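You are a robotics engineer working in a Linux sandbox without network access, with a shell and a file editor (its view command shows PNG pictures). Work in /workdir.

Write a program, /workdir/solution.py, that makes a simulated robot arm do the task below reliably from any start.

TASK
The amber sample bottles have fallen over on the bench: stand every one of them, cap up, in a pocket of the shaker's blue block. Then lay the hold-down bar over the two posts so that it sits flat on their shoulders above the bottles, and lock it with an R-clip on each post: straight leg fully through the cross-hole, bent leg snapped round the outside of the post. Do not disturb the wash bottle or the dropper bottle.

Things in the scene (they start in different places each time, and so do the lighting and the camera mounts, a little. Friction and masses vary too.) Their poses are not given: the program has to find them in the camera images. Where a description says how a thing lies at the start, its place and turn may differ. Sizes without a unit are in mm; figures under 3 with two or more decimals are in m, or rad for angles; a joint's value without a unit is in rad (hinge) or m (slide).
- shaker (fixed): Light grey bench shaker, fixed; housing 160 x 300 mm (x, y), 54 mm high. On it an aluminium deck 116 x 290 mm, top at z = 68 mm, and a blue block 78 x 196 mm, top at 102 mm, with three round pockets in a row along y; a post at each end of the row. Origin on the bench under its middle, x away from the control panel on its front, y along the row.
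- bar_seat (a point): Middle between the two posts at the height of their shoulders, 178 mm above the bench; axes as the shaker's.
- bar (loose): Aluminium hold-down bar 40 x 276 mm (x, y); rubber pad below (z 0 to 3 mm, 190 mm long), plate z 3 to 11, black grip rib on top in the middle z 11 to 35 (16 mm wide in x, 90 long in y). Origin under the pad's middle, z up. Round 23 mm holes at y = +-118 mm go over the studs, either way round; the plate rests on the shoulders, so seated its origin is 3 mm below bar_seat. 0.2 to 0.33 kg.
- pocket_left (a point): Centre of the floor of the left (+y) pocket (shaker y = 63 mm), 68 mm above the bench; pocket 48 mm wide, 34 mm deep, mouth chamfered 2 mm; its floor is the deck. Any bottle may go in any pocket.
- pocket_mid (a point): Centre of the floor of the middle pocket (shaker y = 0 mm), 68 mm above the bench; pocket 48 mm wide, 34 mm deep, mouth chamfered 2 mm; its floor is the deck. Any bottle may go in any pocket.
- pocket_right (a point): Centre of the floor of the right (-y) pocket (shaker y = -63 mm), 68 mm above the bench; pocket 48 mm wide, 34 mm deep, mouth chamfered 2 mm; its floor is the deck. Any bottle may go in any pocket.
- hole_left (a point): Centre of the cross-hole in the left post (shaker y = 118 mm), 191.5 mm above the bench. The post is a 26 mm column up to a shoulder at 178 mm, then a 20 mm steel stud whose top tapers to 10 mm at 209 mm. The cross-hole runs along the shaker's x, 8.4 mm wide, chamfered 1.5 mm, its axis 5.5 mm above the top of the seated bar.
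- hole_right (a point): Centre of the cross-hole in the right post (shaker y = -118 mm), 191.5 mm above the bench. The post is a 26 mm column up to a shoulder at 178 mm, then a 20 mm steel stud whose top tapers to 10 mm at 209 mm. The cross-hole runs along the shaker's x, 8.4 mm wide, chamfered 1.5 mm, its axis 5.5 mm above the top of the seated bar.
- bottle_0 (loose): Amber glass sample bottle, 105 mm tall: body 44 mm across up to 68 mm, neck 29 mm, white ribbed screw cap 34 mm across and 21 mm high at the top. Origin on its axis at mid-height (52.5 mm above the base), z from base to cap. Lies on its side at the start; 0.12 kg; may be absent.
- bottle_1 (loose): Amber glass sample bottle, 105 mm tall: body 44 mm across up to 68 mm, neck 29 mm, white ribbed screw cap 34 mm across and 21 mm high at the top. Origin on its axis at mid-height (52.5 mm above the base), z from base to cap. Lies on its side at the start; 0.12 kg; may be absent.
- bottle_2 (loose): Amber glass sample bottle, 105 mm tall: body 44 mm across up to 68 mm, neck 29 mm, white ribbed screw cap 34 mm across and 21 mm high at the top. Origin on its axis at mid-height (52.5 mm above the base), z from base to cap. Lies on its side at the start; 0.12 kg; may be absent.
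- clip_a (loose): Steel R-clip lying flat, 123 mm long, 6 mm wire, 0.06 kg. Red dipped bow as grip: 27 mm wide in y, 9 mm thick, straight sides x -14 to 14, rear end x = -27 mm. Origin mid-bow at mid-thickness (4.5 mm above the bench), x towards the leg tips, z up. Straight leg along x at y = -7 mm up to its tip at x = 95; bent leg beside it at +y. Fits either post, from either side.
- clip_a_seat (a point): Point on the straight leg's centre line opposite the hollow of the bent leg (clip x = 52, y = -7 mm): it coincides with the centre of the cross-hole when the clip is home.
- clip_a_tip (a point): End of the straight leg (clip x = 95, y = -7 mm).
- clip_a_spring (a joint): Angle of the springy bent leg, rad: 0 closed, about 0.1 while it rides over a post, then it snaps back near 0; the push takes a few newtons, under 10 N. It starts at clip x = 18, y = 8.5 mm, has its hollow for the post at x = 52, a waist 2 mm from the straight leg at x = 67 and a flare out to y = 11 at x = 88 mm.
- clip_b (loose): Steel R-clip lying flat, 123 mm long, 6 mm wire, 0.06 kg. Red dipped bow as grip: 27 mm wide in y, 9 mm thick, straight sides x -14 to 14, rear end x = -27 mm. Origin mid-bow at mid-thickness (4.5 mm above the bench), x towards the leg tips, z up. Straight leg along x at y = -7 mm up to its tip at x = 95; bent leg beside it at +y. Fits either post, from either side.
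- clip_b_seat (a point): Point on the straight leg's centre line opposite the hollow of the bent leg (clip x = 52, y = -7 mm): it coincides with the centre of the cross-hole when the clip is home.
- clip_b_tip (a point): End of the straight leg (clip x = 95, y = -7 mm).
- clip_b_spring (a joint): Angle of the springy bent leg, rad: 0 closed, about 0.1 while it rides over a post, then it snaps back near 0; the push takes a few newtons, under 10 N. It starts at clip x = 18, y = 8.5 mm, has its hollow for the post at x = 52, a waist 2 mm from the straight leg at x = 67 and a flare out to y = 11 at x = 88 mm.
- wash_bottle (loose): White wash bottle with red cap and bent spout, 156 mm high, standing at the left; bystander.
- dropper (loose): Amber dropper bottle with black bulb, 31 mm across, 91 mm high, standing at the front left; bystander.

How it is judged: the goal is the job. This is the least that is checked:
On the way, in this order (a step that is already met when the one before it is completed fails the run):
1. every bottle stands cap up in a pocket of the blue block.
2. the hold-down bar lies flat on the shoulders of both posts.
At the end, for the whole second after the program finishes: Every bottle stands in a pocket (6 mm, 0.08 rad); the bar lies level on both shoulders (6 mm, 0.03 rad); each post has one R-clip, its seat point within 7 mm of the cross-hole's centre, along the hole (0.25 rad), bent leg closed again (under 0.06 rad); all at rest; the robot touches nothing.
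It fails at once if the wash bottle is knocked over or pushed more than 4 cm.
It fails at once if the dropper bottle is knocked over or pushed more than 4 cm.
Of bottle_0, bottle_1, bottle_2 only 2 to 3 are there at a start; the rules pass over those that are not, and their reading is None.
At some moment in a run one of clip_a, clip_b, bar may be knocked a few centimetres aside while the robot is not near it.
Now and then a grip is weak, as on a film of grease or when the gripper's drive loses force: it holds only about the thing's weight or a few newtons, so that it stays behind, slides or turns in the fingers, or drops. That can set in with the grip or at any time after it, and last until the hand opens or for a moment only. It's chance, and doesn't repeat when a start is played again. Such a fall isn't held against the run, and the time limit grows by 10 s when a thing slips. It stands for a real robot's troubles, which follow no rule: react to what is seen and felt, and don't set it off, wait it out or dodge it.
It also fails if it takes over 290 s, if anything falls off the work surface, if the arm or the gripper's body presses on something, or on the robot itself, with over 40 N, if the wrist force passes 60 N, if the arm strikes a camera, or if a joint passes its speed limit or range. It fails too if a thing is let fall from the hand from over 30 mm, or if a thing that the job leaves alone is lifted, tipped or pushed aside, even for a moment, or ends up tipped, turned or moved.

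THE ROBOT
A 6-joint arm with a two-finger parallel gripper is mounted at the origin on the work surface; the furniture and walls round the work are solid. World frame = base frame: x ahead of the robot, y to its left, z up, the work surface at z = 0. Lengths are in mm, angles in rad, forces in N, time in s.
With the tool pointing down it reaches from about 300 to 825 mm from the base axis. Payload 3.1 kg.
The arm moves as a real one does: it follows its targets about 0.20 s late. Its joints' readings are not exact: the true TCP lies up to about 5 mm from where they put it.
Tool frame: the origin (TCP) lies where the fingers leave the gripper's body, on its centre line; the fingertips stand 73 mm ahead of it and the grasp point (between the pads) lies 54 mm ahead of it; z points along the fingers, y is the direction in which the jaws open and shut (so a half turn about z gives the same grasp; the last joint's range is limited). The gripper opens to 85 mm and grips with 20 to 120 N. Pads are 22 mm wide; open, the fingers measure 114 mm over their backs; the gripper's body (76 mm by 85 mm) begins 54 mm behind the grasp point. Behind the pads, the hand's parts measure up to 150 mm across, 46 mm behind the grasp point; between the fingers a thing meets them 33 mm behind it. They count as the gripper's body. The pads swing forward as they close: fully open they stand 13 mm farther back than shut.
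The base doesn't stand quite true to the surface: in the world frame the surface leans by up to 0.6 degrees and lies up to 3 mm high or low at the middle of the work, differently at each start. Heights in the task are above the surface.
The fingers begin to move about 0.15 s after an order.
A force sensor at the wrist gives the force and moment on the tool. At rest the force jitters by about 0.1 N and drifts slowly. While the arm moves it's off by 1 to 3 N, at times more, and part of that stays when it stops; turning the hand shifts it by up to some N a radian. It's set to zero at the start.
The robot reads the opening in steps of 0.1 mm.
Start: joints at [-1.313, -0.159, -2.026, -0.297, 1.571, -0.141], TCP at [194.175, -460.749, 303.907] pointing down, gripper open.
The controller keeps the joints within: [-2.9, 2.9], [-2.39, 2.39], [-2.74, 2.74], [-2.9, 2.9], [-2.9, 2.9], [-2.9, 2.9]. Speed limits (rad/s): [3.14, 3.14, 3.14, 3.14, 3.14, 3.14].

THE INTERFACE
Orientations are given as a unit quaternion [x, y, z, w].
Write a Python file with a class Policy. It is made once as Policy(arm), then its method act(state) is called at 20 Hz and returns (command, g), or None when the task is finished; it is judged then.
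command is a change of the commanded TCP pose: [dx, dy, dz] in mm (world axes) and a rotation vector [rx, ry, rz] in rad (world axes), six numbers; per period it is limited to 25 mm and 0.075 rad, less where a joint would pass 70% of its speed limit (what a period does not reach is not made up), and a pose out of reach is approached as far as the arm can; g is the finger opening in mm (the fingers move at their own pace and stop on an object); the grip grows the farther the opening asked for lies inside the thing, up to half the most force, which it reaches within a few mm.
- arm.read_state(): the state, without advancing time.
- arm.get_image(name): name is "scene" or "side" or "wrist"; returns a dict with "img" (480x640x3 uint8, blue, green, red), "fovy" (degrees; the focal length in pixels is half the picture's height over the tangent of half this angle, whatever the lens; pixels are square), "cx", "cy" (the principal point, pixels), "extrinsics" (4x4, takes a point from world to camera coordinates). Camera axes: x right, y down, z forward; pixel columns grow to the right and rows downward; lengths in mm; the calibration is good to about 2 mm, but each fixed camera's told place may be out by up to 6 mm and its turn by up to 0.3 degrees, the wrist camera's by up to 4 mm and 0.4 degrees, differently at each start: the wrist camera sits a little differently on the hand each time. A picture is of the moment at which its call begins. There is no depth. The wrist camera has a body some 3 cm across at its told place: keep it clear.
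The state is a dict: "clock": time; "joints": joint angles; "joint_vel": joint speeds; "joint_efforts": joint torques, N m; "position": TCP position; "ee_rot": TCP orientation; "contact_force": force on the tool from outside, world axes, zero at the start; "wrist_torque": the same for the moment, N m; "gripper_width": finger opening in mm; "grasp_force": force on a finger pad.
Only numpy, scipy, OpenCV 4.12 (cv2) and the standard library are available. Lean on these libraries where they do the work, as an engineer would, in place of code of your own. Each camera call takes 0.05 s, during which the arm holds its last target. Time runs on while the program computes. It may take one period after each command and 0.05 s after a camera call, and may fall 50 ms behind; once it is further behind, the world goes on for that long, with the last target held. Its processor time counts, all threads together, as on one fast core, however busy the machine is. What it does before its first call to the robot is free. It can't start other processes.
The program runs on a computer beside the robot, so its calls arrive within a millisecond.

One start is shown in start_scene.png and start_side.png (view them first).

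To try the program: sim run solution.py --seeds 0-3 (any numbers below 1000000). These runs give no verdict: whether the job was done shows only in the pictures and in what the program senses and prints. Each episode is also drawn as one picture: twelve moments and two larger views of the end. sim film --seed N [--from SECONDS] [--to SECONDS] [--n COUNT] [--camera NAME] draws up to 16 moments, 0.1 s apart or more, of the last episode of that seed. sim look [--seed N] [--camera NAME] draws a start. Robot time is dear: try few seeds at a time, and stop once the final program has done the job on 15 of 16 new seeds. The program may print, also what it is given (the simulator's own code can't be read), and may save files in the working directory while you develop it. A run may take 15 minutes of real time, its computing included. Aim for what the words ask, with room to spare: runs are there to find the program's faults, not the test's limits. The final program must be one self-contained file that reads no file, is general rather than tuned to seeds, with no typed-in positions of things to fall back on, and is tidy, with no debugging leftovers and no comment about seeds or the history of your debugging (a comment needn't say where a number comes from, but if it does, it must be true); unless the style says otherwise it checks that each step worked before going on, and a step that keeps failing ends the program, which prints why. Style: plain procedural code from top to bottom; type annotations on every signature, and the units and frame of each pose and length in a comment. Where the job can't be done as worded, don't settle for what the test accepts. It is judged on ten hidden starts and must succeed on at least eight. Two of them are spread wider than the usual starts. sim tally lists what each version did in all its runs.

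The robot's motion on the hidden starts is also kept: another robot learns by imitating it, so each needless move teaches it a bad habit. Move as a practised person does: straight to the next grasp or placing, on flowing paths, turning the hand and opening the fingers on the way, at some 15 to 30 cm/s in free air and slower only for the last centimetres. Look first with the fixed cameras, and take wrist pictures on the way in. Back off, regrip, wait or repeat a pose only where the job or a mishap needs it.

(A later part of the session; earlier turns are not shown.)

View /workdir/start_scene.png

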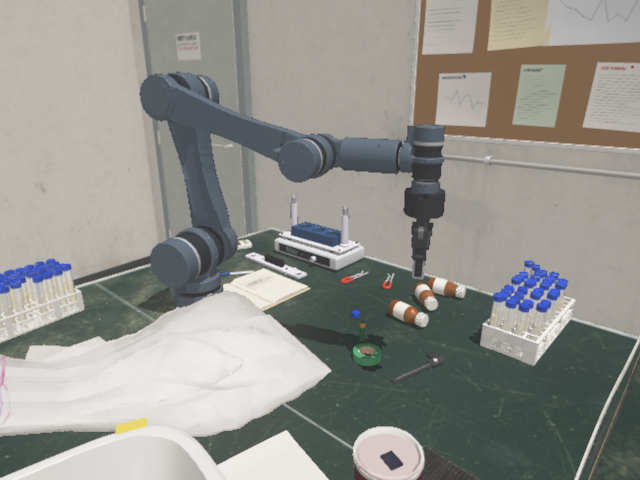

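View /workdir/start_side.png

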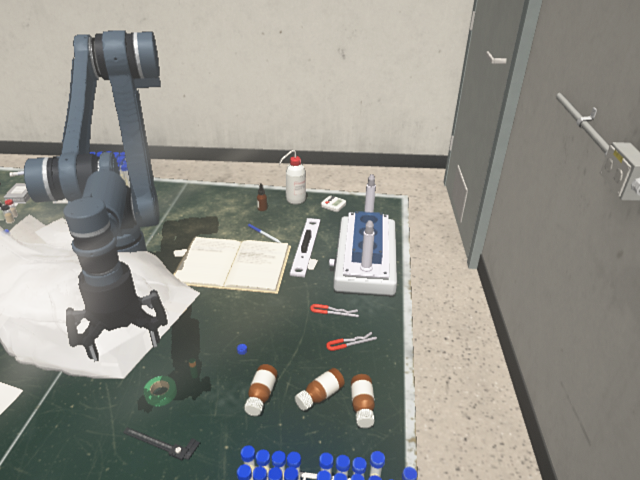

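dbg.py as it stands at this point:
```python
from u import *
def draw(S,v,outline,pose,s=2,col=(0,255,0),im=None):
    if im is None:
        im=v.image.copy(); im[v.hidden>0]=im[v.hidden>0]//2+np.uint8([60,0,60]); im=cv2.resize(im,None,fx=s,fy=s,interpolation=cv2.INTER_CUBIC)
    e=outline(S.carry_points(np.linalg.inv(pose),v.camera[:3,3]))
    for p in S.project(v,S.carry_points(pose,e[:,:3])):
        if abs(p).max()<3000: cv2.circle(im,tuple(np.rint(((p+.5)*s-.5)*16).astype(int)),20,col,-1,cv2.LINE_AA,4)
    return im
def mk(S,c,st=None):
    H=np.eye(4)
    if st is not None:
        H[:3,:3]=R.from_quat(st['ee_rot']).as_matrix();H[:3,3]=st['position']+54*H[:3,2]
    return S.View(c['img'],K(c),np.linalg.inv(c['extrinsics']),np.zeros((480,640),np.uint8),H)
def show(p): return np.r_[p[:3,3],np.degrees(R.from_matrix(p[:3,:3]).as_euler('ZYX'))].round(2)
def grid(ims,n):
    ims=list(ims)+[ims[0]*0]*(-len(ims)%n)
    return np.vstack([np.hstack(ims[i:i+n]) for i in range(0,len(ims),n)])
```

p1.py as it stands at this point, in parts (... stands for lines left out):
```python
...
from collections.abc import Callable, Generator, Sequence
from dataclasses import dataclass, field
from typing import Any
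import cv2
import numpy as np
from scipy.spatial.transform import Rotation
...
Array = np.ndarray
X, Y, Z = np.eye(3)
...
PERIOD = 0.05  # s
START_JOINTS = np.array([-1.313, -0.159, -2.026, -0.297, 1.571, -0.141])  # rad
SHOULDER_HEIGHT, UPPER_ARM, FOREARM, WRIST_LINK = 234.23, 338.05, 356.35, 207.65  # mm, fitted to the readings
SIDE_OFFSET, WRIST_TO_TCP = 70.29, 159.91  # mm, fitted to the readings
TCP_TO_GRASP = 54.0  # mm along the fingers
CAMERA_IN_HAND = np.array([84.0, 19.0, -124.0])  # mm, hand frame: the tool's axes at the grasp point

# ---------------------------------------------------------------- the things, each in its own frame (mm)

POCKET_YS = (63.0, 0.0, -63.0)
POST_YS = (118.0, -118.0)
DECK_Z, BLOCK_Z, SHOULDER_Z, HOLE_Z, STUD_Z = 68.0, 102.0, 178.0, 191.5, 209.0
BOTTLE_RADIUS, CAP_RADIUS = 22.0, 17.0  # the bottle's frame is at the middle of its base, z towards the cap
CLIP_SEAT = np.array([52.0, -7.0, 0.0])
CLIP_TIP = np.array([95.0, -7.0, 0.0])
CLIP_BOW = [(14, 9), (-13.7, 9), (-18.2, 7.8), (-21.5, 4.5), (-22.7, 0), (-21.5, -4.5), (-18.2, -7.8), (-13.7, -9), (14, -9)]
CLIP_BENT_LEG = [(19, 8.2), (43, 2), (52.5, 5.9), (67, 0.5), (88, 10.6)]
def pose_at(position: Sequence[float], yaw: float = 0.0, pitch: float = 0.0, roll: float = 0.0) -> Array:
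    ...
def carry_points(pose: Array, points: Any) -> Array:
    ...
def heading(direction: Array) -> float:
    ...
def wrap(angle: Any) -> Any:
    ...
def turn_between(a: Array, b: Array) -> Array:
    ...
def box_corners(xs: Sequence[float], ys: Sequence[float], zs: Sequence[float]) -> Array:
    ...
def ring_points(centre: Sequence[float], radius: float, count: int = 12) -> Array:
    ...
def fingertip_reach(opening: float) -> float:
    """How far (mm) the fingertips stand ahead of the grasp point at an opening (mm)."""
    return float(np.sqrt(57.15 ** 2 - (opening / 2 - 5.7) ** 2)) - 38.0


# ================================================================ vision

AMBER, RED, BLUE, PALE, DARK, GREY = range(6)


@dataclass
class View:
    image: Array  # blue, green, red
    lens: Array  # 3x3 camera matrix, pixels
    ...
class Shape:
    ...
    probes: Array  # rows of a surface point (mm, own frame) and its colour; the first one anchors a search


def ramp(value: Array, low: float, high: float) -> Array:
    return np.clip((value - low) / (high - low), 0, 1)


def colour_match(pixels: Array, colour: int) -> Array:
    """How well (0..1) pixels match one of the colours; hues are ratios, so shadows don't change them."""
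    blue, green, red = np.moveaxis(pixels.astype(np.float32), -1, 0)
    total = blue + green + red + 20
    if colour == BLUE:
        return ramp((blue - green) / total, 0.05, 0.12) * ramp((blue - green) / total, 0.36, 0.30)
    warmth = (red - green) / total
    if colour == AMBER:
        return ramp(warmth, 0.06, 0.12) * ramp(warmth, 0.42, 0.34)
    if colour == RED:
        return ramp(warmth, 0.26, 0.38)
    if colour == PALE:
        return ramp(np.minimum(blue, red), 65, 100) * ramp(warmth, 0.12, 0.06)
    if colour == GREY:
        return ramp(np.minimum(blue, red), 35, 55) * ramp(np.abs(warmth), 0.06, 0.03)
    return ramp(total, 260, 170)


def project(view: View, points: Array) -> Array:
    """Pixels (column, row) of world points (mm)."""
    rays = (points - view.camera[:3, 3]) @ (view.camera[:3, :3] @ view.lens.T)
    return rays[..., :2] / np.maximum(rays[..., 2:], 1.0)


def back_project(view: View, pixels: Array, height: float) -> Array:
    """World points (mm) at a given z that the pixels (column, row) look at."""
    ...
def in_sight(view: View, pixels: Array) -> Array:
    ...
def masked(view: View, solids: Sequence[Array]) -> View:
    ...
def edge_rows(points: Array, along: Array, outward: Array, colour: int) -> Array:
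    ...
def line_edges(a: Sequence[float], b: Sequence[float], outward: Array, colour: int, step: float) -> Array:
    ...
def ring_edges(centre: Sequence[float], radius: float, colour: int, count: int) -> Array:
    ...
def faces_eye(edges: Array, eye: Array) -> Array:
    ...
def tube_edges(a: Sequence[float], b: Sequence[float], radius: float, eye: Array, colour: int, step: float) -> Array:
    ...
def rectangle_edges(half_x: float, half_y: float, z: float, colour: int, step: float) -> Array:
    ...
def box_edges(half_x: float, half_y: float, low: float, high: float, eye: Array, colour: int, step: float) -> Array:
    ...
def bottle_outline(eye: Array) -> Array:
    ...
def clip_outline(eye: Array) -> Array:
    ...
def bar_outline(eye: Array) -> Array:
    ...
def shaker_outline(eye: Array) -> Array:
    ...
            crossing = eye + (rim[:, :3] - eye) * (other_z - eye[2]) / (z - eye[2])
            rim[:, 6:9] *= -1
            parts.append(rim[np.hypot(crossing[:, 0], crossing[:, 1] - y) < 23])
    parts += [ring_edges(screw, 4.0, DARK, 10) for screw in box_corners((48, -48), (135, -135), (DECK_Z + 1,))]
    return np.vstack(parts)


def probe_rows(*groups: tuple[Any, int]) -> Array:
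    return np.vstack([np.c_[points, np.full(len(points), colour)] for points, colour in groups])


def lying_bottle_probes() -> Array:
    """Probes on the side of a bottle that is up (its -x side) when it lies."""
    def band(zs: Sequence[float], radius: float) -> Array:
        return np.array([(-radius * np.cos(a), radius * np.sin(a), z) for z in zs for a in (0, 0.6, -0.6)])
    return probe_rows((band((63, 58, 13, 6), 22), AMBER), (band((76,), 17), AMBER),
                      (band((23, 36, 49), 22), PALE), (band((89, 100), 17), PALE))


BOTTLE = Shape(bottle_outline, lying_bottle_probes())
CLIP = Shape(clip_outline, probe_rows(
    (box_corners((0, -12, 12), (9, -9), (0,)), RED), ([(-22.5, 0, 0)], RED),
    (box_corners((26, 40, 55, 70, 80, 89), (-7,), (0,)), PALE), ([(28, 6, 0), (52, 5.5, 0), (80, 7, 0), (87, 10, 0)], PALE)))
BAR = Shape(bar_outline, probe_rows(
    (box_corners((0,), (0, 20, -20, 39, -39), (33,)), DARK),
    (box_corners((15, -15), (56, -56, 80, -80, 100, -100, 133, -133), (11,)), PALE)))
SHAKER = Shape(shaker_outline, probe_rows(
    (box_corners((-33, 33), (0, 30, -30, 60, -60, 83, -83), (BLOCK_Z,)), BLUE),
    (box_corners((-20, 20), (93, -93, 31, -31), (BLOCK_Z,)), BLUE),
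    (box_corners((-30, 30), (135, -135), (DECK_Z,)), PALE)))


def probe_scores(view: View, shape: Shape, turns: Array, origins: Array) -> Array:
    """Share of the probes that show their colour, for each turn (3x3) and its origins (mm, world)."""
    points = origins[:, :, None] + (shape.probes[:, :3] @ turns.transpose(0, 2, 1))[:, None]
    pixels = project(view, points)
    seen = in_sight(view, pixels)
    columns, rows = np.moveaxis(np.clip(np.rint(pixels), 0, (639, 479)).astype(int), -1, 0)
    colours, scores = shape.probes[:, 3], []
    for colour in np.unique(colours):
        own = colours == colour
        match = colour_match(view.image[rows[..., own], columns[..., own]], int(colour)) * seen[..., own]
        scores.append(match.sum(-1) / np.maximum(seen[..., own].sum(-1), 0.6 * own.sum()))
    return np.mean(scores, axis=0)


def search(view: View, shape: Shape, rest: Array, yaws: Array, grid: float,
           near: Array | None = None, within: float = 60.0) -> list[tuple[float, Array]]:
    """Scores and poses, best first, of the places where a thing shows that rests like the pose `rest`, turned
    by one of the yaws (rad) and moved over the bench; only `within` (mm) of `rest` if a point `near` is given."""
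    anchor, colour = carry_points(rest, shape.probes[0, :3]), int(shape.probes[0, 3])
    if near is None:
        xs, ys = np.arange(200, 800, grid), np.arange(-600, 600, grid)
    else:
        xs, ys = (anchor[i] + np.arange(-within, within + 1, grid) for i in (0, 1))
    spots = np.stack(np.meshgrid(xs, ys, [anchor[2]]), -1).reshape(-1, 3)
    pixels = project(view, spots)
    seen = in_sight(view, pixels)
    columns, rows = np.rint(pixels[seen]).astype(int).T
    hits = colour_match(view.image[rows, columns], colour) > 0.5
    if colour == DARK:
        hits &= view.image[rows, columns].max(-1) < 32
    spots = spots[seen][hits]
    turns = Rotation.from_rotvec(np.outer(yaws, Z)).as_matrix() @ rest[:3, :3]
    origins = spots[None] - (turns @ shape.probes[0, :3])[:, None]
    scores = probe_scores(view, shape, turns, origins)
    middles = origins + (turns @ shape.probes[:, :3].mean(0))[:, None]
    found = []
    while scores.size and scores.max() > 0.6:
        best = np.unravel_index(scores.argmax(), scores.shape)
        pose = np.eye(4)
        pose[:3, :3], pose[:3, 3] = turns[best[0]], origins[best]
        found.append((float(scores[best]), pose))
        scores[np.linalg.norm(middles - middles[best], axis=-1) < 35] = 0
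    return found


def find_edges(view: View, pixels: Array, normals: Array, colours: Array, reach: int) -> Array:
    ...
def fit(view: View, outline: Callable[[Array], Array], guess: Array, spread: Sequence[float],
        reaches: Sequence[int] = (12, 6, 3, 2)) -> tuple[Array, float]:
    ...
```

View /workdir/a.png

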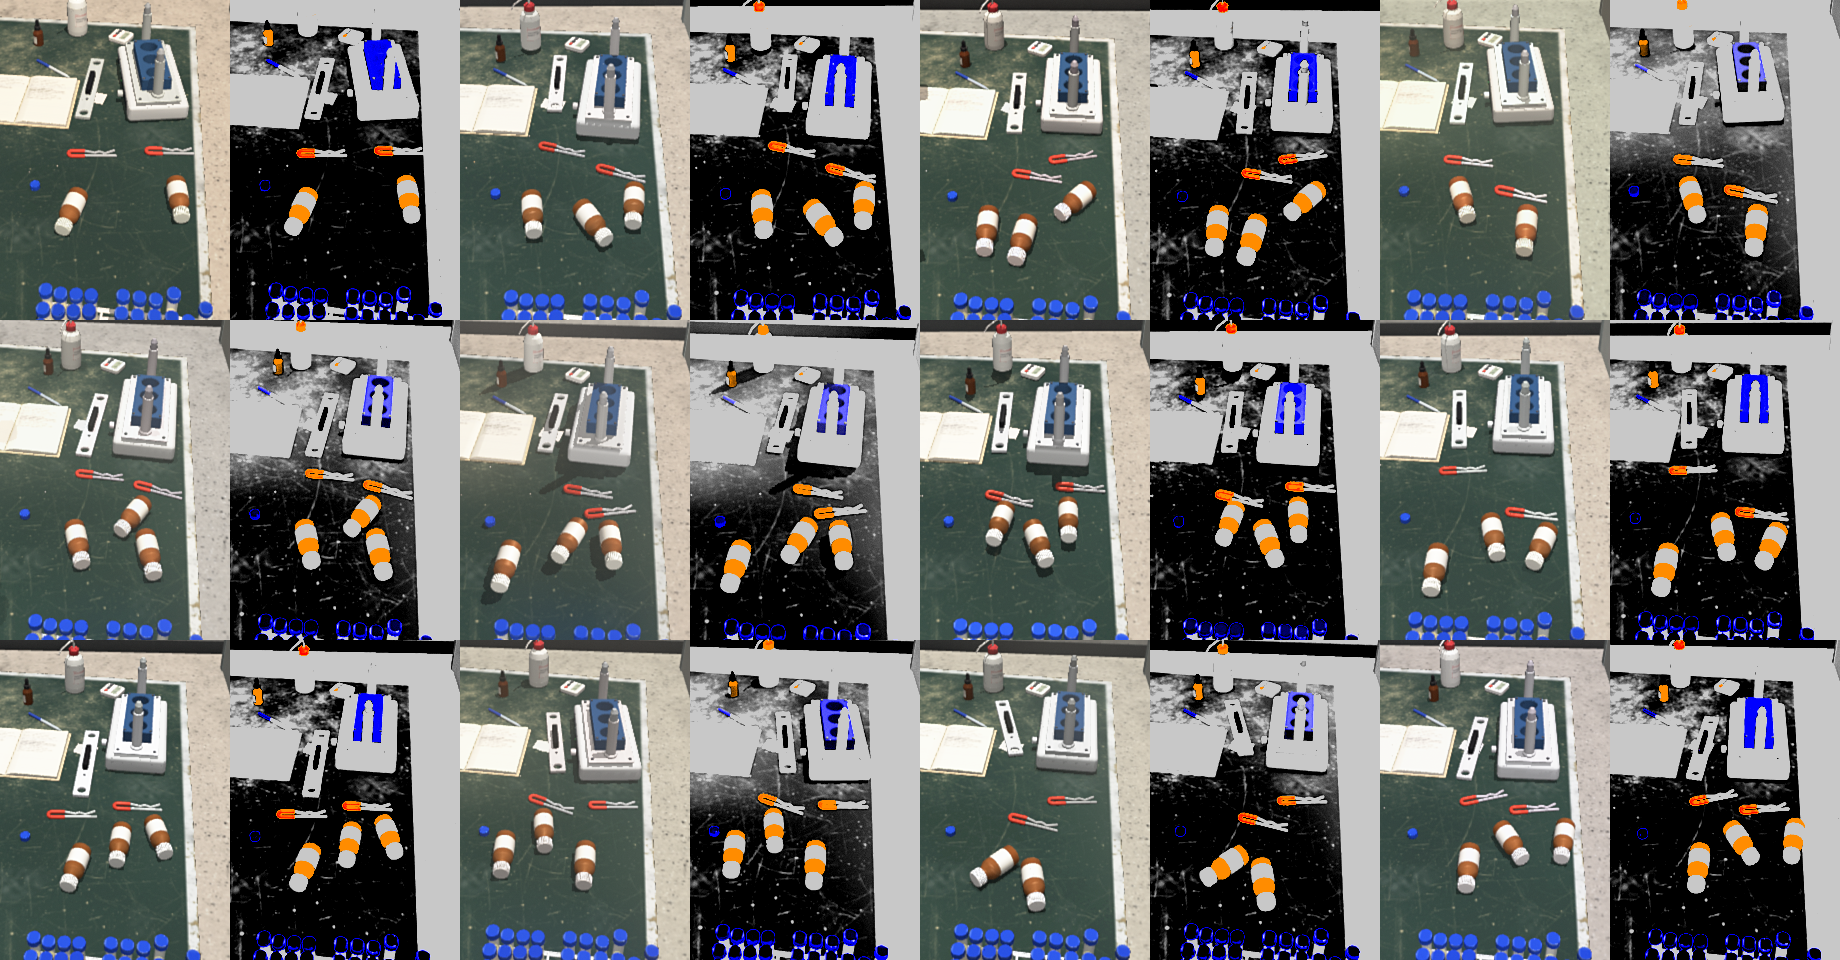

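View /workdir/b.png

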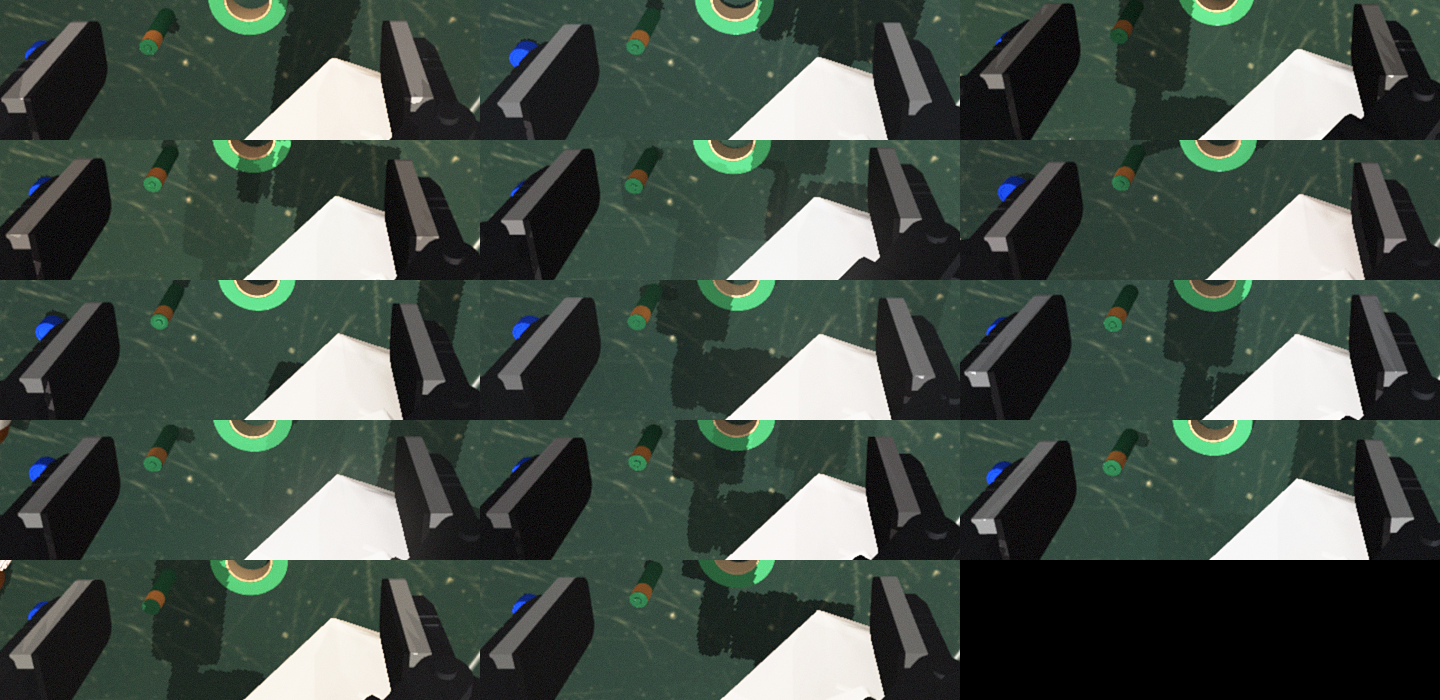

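```bash
cd /workdir; python3 - <<'E'
s=open('p1.py').read()
a=s.index('def colour_match'); b=s.index('def project')
s=s[:a]+'''def colour_match(pixels: Array, colour: int) -> Array:
    """How well (0..1) pixels match one of the colours; ratios are used so that shadows matter little."""
    blue, green, red = np.moveaxis(pixels.astype(np.float32), -1, 0)
    total = blue + green + red + 30
    if colour == DARK:
        return ramp(total, 290, 200)
    if colour in (BLUE, TUBE_CAP):
        coolness = (blue - green) / total
        return ramp(coolness, 0.04, 0.10) if colour == BLUE else ramp(coolness, 0.24, 0.30)
    warmth = (red - green) / total
    if colour == PALE:
        return ramp(np.minimum(blue, red), 60, 120) * ramp(warmth, 0.11, 0.06)
    if colour == GREY:
        return ramp(red, 35, 55) * ramp(warmth, -0.05, -0.02)
    redness = ramp((green - blue) / np.maximum(red - blue, 1), 0.27, 0.17)
    if colour == AMBER:
        return ramp(warmth, 0.06, 0.12) * (1 - redness)
    return ramp(warmth, 0.12, 0.22) * redness


'''+s[b:]
s=s.replace("AMBER, RED, BLUE, PALE, DARK, GREY = range(6)","AMBER, RED, BLUE, PALE, DARK, GREY, TUBE_CAP = range(7)")
s=s.replace("    return np.mean(scores, axis=0)","    return np.prod(scores, axis=0) ** (1 / len(scores))")
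s=s.replace("""    (box_corners((-33, 33), (0, 30, -30, 60, -60, 83, -83), (BLOCK_Z,)), BLUE),
    (box_corners((-20, 20), (93, -93, 31, -31), (BLOCK_Z,)), BLUE),
    (box_corners((-30, 30), (135, -135), (DECK_Z,)), PALE)))""","""    (box_corners((-32, 32), (0, 40, -40, 78, -78), (BLOCK_Z,)), BLUE), (box_corners((-21, 21), (91, -91), (BLOCK_Z,)), BLUE),
    (box_corners((-54, 54), (0, 80, -80), (DECK_Z + 15,)), PALE), (box_corners((-28, 28), (122, -122), (DECK_Z + 20,)), PALE)))""")
s=s.replace("hits &= view.image[rows, columns].max(-1) < 32","hits &= cv2.morphologyEx(view.image[..., 2], cv2.MORPH_BLACKHAT, np.ones((width, width), np.uint8))[rows, columns] > 70")
s=s.replace("    if colour == DARK:\n        hits","    if colour == DARK:\n        width = int(50 * view.lens[0, 0] / np.linalg.norm(anchor - view.camera[:3, 3])) | 1\n        hits")
s=s.replace('''def probe_rows(''','''def pad_outline(opening: float) -> Array:
    """Edges (hand frame) of the grey side faces of the two finger pads at an opening (mm)."""
    tip, inner, outer = fingertip_reach(opening), opening / 2 + PAD_FACE[1], opening / 2 + PAD_FACE[2]
    x, tip = PAD_FACE[0], tip + PAD_FACE[3]
    parts = []
    for s in (1, -1):
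        parts += [line_edges((x, s * inner, tip - 2), (x, s * inner, tip - 28), -s * Y, GREY, 2.0),
                  line_edges((x, s * outer, tip - 2), (x, s * outer, tip - 28), s * Y, GREY, 2.0),
                  line_edges((x, s * (inner + 0.8), tip), (x, s * (outer - 0.8), tip), Z, GREY, 0.4)]
    return np.vstack(parts)


def probe_rows(''')
s=s.replace("\n# ---------------------------------------------------------------- the things","PAD_FACE = [11.0, 1.5, 7.0, 0.0]\n\n# ---------------------------------------------------------------- the things")
open('p1.py','w').write(s)
E
cat > t3.py <<'E'
from dbg import *
import p1 as S, time, glob
D=[pickle.load(open(f,'rb')) for f in sorted(glob.glob('d/s*.pkl')) if 'surv' not in f]
ims=[]
LY=S.pose_at((500,0,22),0,np.pi/2)
for d in D:
    v=mk(S,d['side']); v.image=cv2.subtract(v.image,(float(np.percentile(v.image[::4,::4].min(2),1)),)*3)
    im=None;T=[]
    for nm,sh,rest,yaws,g in (('sh',S.SHAKER,S.pose_at((500,0,0)),np.arange(-40,41,4),7),('bo',S.BOTTLE,LY,np.arange(0,360,10),6),('cl',S.CLIP,S.pose_at((500,0,4.5)),np.arange(0,360,4),3),('bar',S.BAR,S.pose_at((500,0,0)),np.arange(-90,90,3),5)):
        t=time.time();f=S.search(v,sh,rest,np.radians(yaws),g);T.append(round(time.time()-t,2))
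        print(nm,[(round(a,2),*show(b)[[0,1,3]].round().tolist()) for a,b in f[:5]])
        for a,b in f[:{'sh':1,'bo':3,'cl':2,'bar':1}[nm]]: im=draw(S,v,sh.outline,b,im=im)
    print(T)
    ims.append(im[320:960,440:900])
cv2.imwrite('a.png',grid(ims,5))
E
python3 t3.py
```

View /workdir/a.png

```text
sh [(0.83, 617.0, 130.0, 4.0), (0.75, 602.0, 163.0, 12.0), (0.73, 617.0, 88.0, 4.0), (0.66, 610.0, 49.0, -4.0), (0.6, 641.0, 164.0, 28.0)]
bo [(1.0, 444.0, -259.0, -110.0), (0.97, 656.0, -219.0, -90.0), (0.71, 406.0, -395.0, 70.0), (0.69, 656.0, -285.0, 90.0), (0.69, 656.0, -357.0, 90.0)]
cl [(1.0, 419.0, -111.0, 0.0), (1.0, 611.0, -99.0, 0.0)]
bar [(1.0, 440.0, 150.0, -6.0), (0.94, 660.0, 165.0, 0.0), (0.92, 590.0, 155.0, 24.0), (0.9, 500.0, 85.0, 66.0), (0.9, 705.0, -5.0, -3.0)]
[0.12, 0.06, 0.31, 1.62]
sh [(0.9, 609.0, 114.0, -12.0), (0.88, 603.0, 75.0, -8.0), (0.74, 596.0, 40.0, -8.0), (0.65, 610.0, 152.0, -8.0), (0.62, 603.0, 4.0, 4.0)]
bo [(1.0, 643.0, -214.0, -100.0), (1.0, 416.0, -237.0, -90.0), (1.0, 516.0, -269.0, -60.0), (0.71, 632.0, -279.0, 90.0), (0.69, 580.0, -397.0, 120.0)]
cl [(1.0, 583.0, -134.0, -24.0), (1.0, 440.0, -50.0, -20.0), (0.72, 426.0, -48.0, 132.0), (0.63, 575.0, -135.0, 136.0)]
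bar [(1.0, 455.0, 220.0, -3.0), (0.97, 710.0, 195.0, -6.0), (0.95, 705.0, 145.0, -6.0), (0.93, 715.0, 240.0, -6.0), (0.92, 475.0, 420.0, -6.0)]
[0.06, 0.07, 0.27, 1.36]
sh [(0.89, 610.0, 119.0, -4.0), (0.88, 610.0, 156.0, 0.0), (0.76, 610.0, 84.0, -4.0), (0.66, 610.0, 203.0, -4.0), (0.64, 603.0, 49.0, -4.0)]
bo [(1.0, 499.0, -298.0, -100.0), (1.0, 416.0, -279.0, -90.0), (0.99, 644.0, -212.0, -140.0), (0.71, 472.0, -437.0, 70.0), (0.69, 592.0, -252.0, 50.0)]
cl [(1.0, 571.0, -84.0, 12.0), (1.0, 486.0, -138.0, -12.0)]
bar [(1.0, 455.0, 145.0, 0.0), (0.99, 710.0, 200.0, -3.0), (0.98, 710.0, 235.0, -3.0), (0.96, 705.0, 165.0, -3.0), (0.93, 705.0, 130.0, -3.0)]
[0.05, 0.07, 0.19, 1.84]
sh [(0.86, 603.0, 151.0, 4.0), (0.8, 603.0, 114.0, 0.0), (0.69, 603.0, 79.0, 0.0), (0.67, 603.0, 188.0, 8.0)]
bo [(1.0, 448.0, -217.0, -70.0), (0.97, 607.0, -292.0, -100.0), (0.67, 596.0, -429.0, 90.0), (0.63, 492.0, -353.0, 110.0), (0.63, 468.0, -281.0, 110.0)]
cl [(1.0, 564.0, -225.0, -16.0), (1.0, 439.0, -126.0, -8.0), (0.65, 443.0, -130.0, -84.0), (0.63, 552.0, -219.0, 172.0), (0.61, 558.0, -232.0, -60.0)]
bar [(1.0, 445.0, 140.0, -3.0), (0.91, 580.0, 150.0, 21.0), (0.9, 705.0, 380.0, -45.0), (0.89, 700.0, 240.0, 27.0), (0.89, 495.0, 125.0, -36.0)]
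[0.05, 0.06, 0.14, 1.44]
sh [(0.89, 617.0, 117.0, -8.0), (0.78, 610.0, 82.0, -8.0), (0.69, 616.0, 156.0, -12.0), (0.68, 603.0, 42.0, -4.0), (0.61, 666.0, 96.0, -8.0)]
bo [(1.0, 598.0, -179.0, -120.0), (1.0, 597.0, -280.0, -80.0), (0.97, 447.0, -256.0, -80.0), (0.7, 526.0, -300.0, 50.0), (0.69, 607.0, -344.0, 100.0)]
cl [(1.0, 599.0, -110.0, -20.0), (1.0, 460.0, -75.0, -8.0), (0.77, 593.0, -111.0, -92.0), (0.72, 592.0, -105.0, 164.0), (0.65, 449.0, -62.0, 80.0)]
bar [(1.0, 465.0, 125.0, -9.0), (1.0, 710.0, 155.0, -6.0), (1.0, 710.0, 190.0, -6.0), (0.97, 710.0, 225.0, -3.0), (0.96, 705.0, 120.0, -6.0)]
[0.05, 0.07, 0.18, 1.47]
sh [(0.86, 589.0, 110.0, -8.0), (0.73, 582.0, 42.0, -4.0), (0.72, 588.0, 149.0, -12.0), (0.65, 596.0, 74.0, 4.0)]
bo [(1.0, 538.0, -233.0, -120.0), (0.97, 386.0, -303.0, -90.0), (0.97, 591.0, -232.0, -80.0), (0.72, 480.0, -361.0, 60.0), (0.7, 381.0, -440.0, 80.0)]
cl [(1.0, 568.0, -177.0, 12.0), (1.0, 516.0, -99.0, -12.0), (0.77, 568.0, -177.0, -132.0), (0.72, 570.0, -176.0, -60.0)]
bar [(1.0, 455.0, 170.0, -9.0), (0.94, 695.0, 135.0, -33.0), (0.92, 710.0, 400.0, -21.0), (0.91, 700.0, 200.0, -30.0), (0.9, 500.0, 175.0, 15.0)]
[0.04, 0.07, 0.15, 2.02]
sh [(0.91, 596.0, 107.0, 0.0), (0.79, 596.0, 70.0, -4.0), (0.74, 589.0, 35.0, -4.0), (0.7, 603.0, 142.0, 0.0), (0.61, 603.0, 216.0, 8.0)]
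bo [(1.0, 602.0, -171.0, -90.0), (1.0, 520.0, -241.0, -70.0), (0.97, 474.0, -187.0, -110.0), (0.72, 558.0, -377.0, 110.0), (0.71, 446.0, -321.0, 90.0)]
cl [(1.0, 437.0, -128.0, -20.0), (1.0, 604.0, -93.0, -8.0), (0.77, 608.0, -99.0, -92.0), (0.71, 433.0, -143.0, -56.0)]
bar [(1.0, 435.0, 170.0, -3.0), (0.95, 685.0, -40.0, 21.0), (0.92, 700.0, 155.0, -30.0), (0.9, 690.0, 10.0, 24.0), (0.89, 700.0, 115.0, 21.0)]
[0.06, 0.09, 0.28, 1.52]
sh [(0.91, 610.0, 149.0, 0.0), (0.87, 610.0, 112.0, -4.0), (0.76, 610.0, 77.0, -4.0), (0.66, 610.0, 184.0, 0.0), (0.65, 610.0, 42.0, -4.0)]
bo [(1.0, 410.0, -321.0, -90.0), (1.0, 519.0, -232.0, -80.0), (0.98, 648.0, -265.0, -110.0), (0.77, 628.0, -329.0, 70.0), (0.72, 405.0, -458.0, 80.0)]
cl [(1.0, 416.0, -45.0, 0.0), (1.0, 579.0, -192.0, -12.0), (0.89, 405.0, -48.0, 132.0), (0.78, 569.0, -194.0, -140.0)]
bar [(1.0, 710.0, 190.0, -3.0), (1.0, 425.0, 175.0, 3.0), (0.99, 710.0, 225.0, -3.0), (0.98, 705.0, 155.0, -3.0), (0.95, 725.0, 395.0, -6.0)]
[0.06, 0.11, 0.32, 1.6]
sh [(0.9, 589.0, 152.0, -8.0), (0.82, 589.0, 112.0, -4.0), (0.73, 582.0, 77.0, -4.0), (0.69, 589.0, 189.0, -4.0), (0.63, 596.0, 238.0, -4.0)]
bo [(1.0, 457.0, -262.0, -100.0), (0.98, 547.0, -196.0, -100.0), (0.97, 610.0, -169.0, -70.0), (0.7, 648.0, -305.0, 110.0), (0.69, 435.0, -398.0, 80.0)]
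cl [(1.0, 386.0, -138.0, 0.0), (1.0, 545.0, -105.0, 0.0), (0.7, 545.0, -120.0, -92.0), (0.66, 545.0, -109.0, -160.0), (0.62, 393.0, -131.0, 56.0)]
bar [(1.0, 450.0, 55.0, -3.0), (0.92, 695.0, 245.0, -30.0), (0.9, 690.0, 185.0, -27.0), (0.9, 685.0, 80.0, 24.0), (0.9, 700.0, 395.0, -36.0)]
[0.06, 0.07, 0.21, 1.77]
sh [(0.87, 610.0, 97.0, 8.0), (0.78, 610.0, 58.0, 0.0), (0.77, 610.0, 132.0, 8.0), (0.62, 617.0, 21.0, -4.0)]
bo [(0.98, 380.0, -243.0, -90.0), (0.98, 453.0, -172.0, -80.0), (0.97, 554.0, -267.0, -90.0), (0.69, 554.0, -333.0, 90.0), (0.65, 386.0, -381.0, 90.0)]
cl [(1.0, 587.0, -111.0, 0.0), (1.0, 439.0, -101.0, -24.0), (0.66, 431.0, -101.0, -76.0), (0.65, 577.0, -111.0, -172.0)]
bar [(1.0, 470.0, 140.0, 6.0), (0.95, 700.0, 120.0, -3.0), (0.92, 700.0, 155.0, -3.0), (0.9, 700.0, 85.0, -3.0), (0.87, 510.0, 145.0, 33.0)]
[0.06, 0.07, 0.2, 1.13]
sh [(0.88, 603.0, 161.0, -4.0), (0.78, 603.0, 112.0, -4.0), (0.64, 603.0, 201.0, -8.0), (0.64, 596.0, 70.0, -4.0)]
bo [(1.0, 482.0, -302.0, -140.0), (1.0, 507.0, -316.0, -80.0), (0.72, 380.0, -394.0, 40.0), (0.68, 524.0, -459.0, 90.0), (0.63, 430.0, -342.0, 50.0)]
cl [(1.0, 573.0, -93.0, 4.0), (1.0, 482.0, -161.0, -20.0)]
bar [(1.0, 435.0, 210.0, 12.0), (0.85, 625.0, -505.0, -72.0), (0.84, 560.0, 405.0, -6.0), (0.84, 440.0, 175.0, 12.0), (0.82, 405.0, 405.0, 6.0)]
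[0.06, 0.07, 0.22, 0.59]
sh [(0.9, 610.0, 123.0, 4.0), (0.89, 610.0, 84.0, -4.0), (0.77, 610.0, 47.0, -8.0), (0.65, 617.0, 163.0, 0.0), (0.61, 602.0, 9.0, -12.0)]
bo [(0.99, 534.0, -203.0, -60.0), (0.97, 481.0, -268.0, -100.0), (0.96, 685.0, -184.0, -100.0), (0.72, 592.0, -331.0, 120.0), (0.72, 680.0, -321.0, 90.0)]
cl [(1.0, 582.0, -120.0, 4.0), (1.0, 457.0, -96.0, 16.0), (0.77, 579.0, -134.0, -120.0), (0.71, 573.0, -124.0, 152.0), (0.7, 331.0, 400.0, 60.0)]
bar [(1.0, 460.0, 115.0, -9.0), (0.93, 640.0, 125.0, -9.0), (0.91, 710.0, 110.0, -3.0), (0.9, 570.0, 400.0, -6.0), (0.88, 720.0, 405.0, -27.0)]
[0.07, 0.07, 0.29, 1.84]
sh [(0.89, 617.0, 103.0, -8.0), (0.76, 610.0, 49.0, -4.0), (0.7, 617.0, 138.0, -8.0), (0.66, 610.0, 14.0, -4.0), (0.62, 666.0, 89.0, -8.0)]
bo [(0.99, 408.0, -181.0, -110.0), (0.97, 459.0, -244.0, -80.0), (0.69, 481.0, -380.0, 100.0), (0.68, 370.0, -317.0, 70.0), (0.67, 378.0, -241.0, 60.0)]
cl [(1.0, 576.0, -159.0, 4.0), (1.0, 402.0, -108.0, -16.0), (0.76, 392.0, -103.0, -100.0), (0.75, 412.0, -102.0, 68.0)]
bar [(1.0, 450.0, 65.0, -9.0), (1.0, 710.0, 125.0, -6.0), (1.0, 715.0, 185.0, -6.0), (0.97, 715.0, 220.0, -3.0), (0.97, 705.0, 85.0, -6.0)]
[0.06, 0.08, 0.22, 1.05]
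sh [(0.9, 596.0, 77.0, -4.0), (0.75, 596.0, 114.0, 0.0), (0.74, 596.0, 33.0, -8.0), (0.62, 589.0, -2.0, -8.0), (0.61, 589.0, 195.0, 8.0)]
bo [(1.0, 553.0, -202.0, -100.0), (1.0, 458.0, -297.0, -90.0), (0.68, 537.0, -266.0, 80.0), (0.67, 531.0, -338.0, 80.0), (0.66, 458.0, -435.0, 90.0)]
cl [(1.0, 582.0, -144.0, 4.0), (1.0, 430.0, -138.0, -8.0), (0.72, 586.0, -156.0, -132.0), (0.69, 575.0, -150.0, 180.0), (0.6, 329.0, 309.0, -88.0)]
bar [(1.0, 450.0, 170.0, 9.0), (0.91, 700.0, 160.0, -30.0), (0.9, 445.0, 5.0, 81.0), (0.9, 700.0, 120.0, -27.0), (0.88, 490.0, 155.0, 33.0)]
[0.07, 0.05, 0.3, 1.04]
<sys>:0: UserWarning: Gimbal lock detected. Setting third angle to zero since it is not possible to uniquely determine all angles.
```

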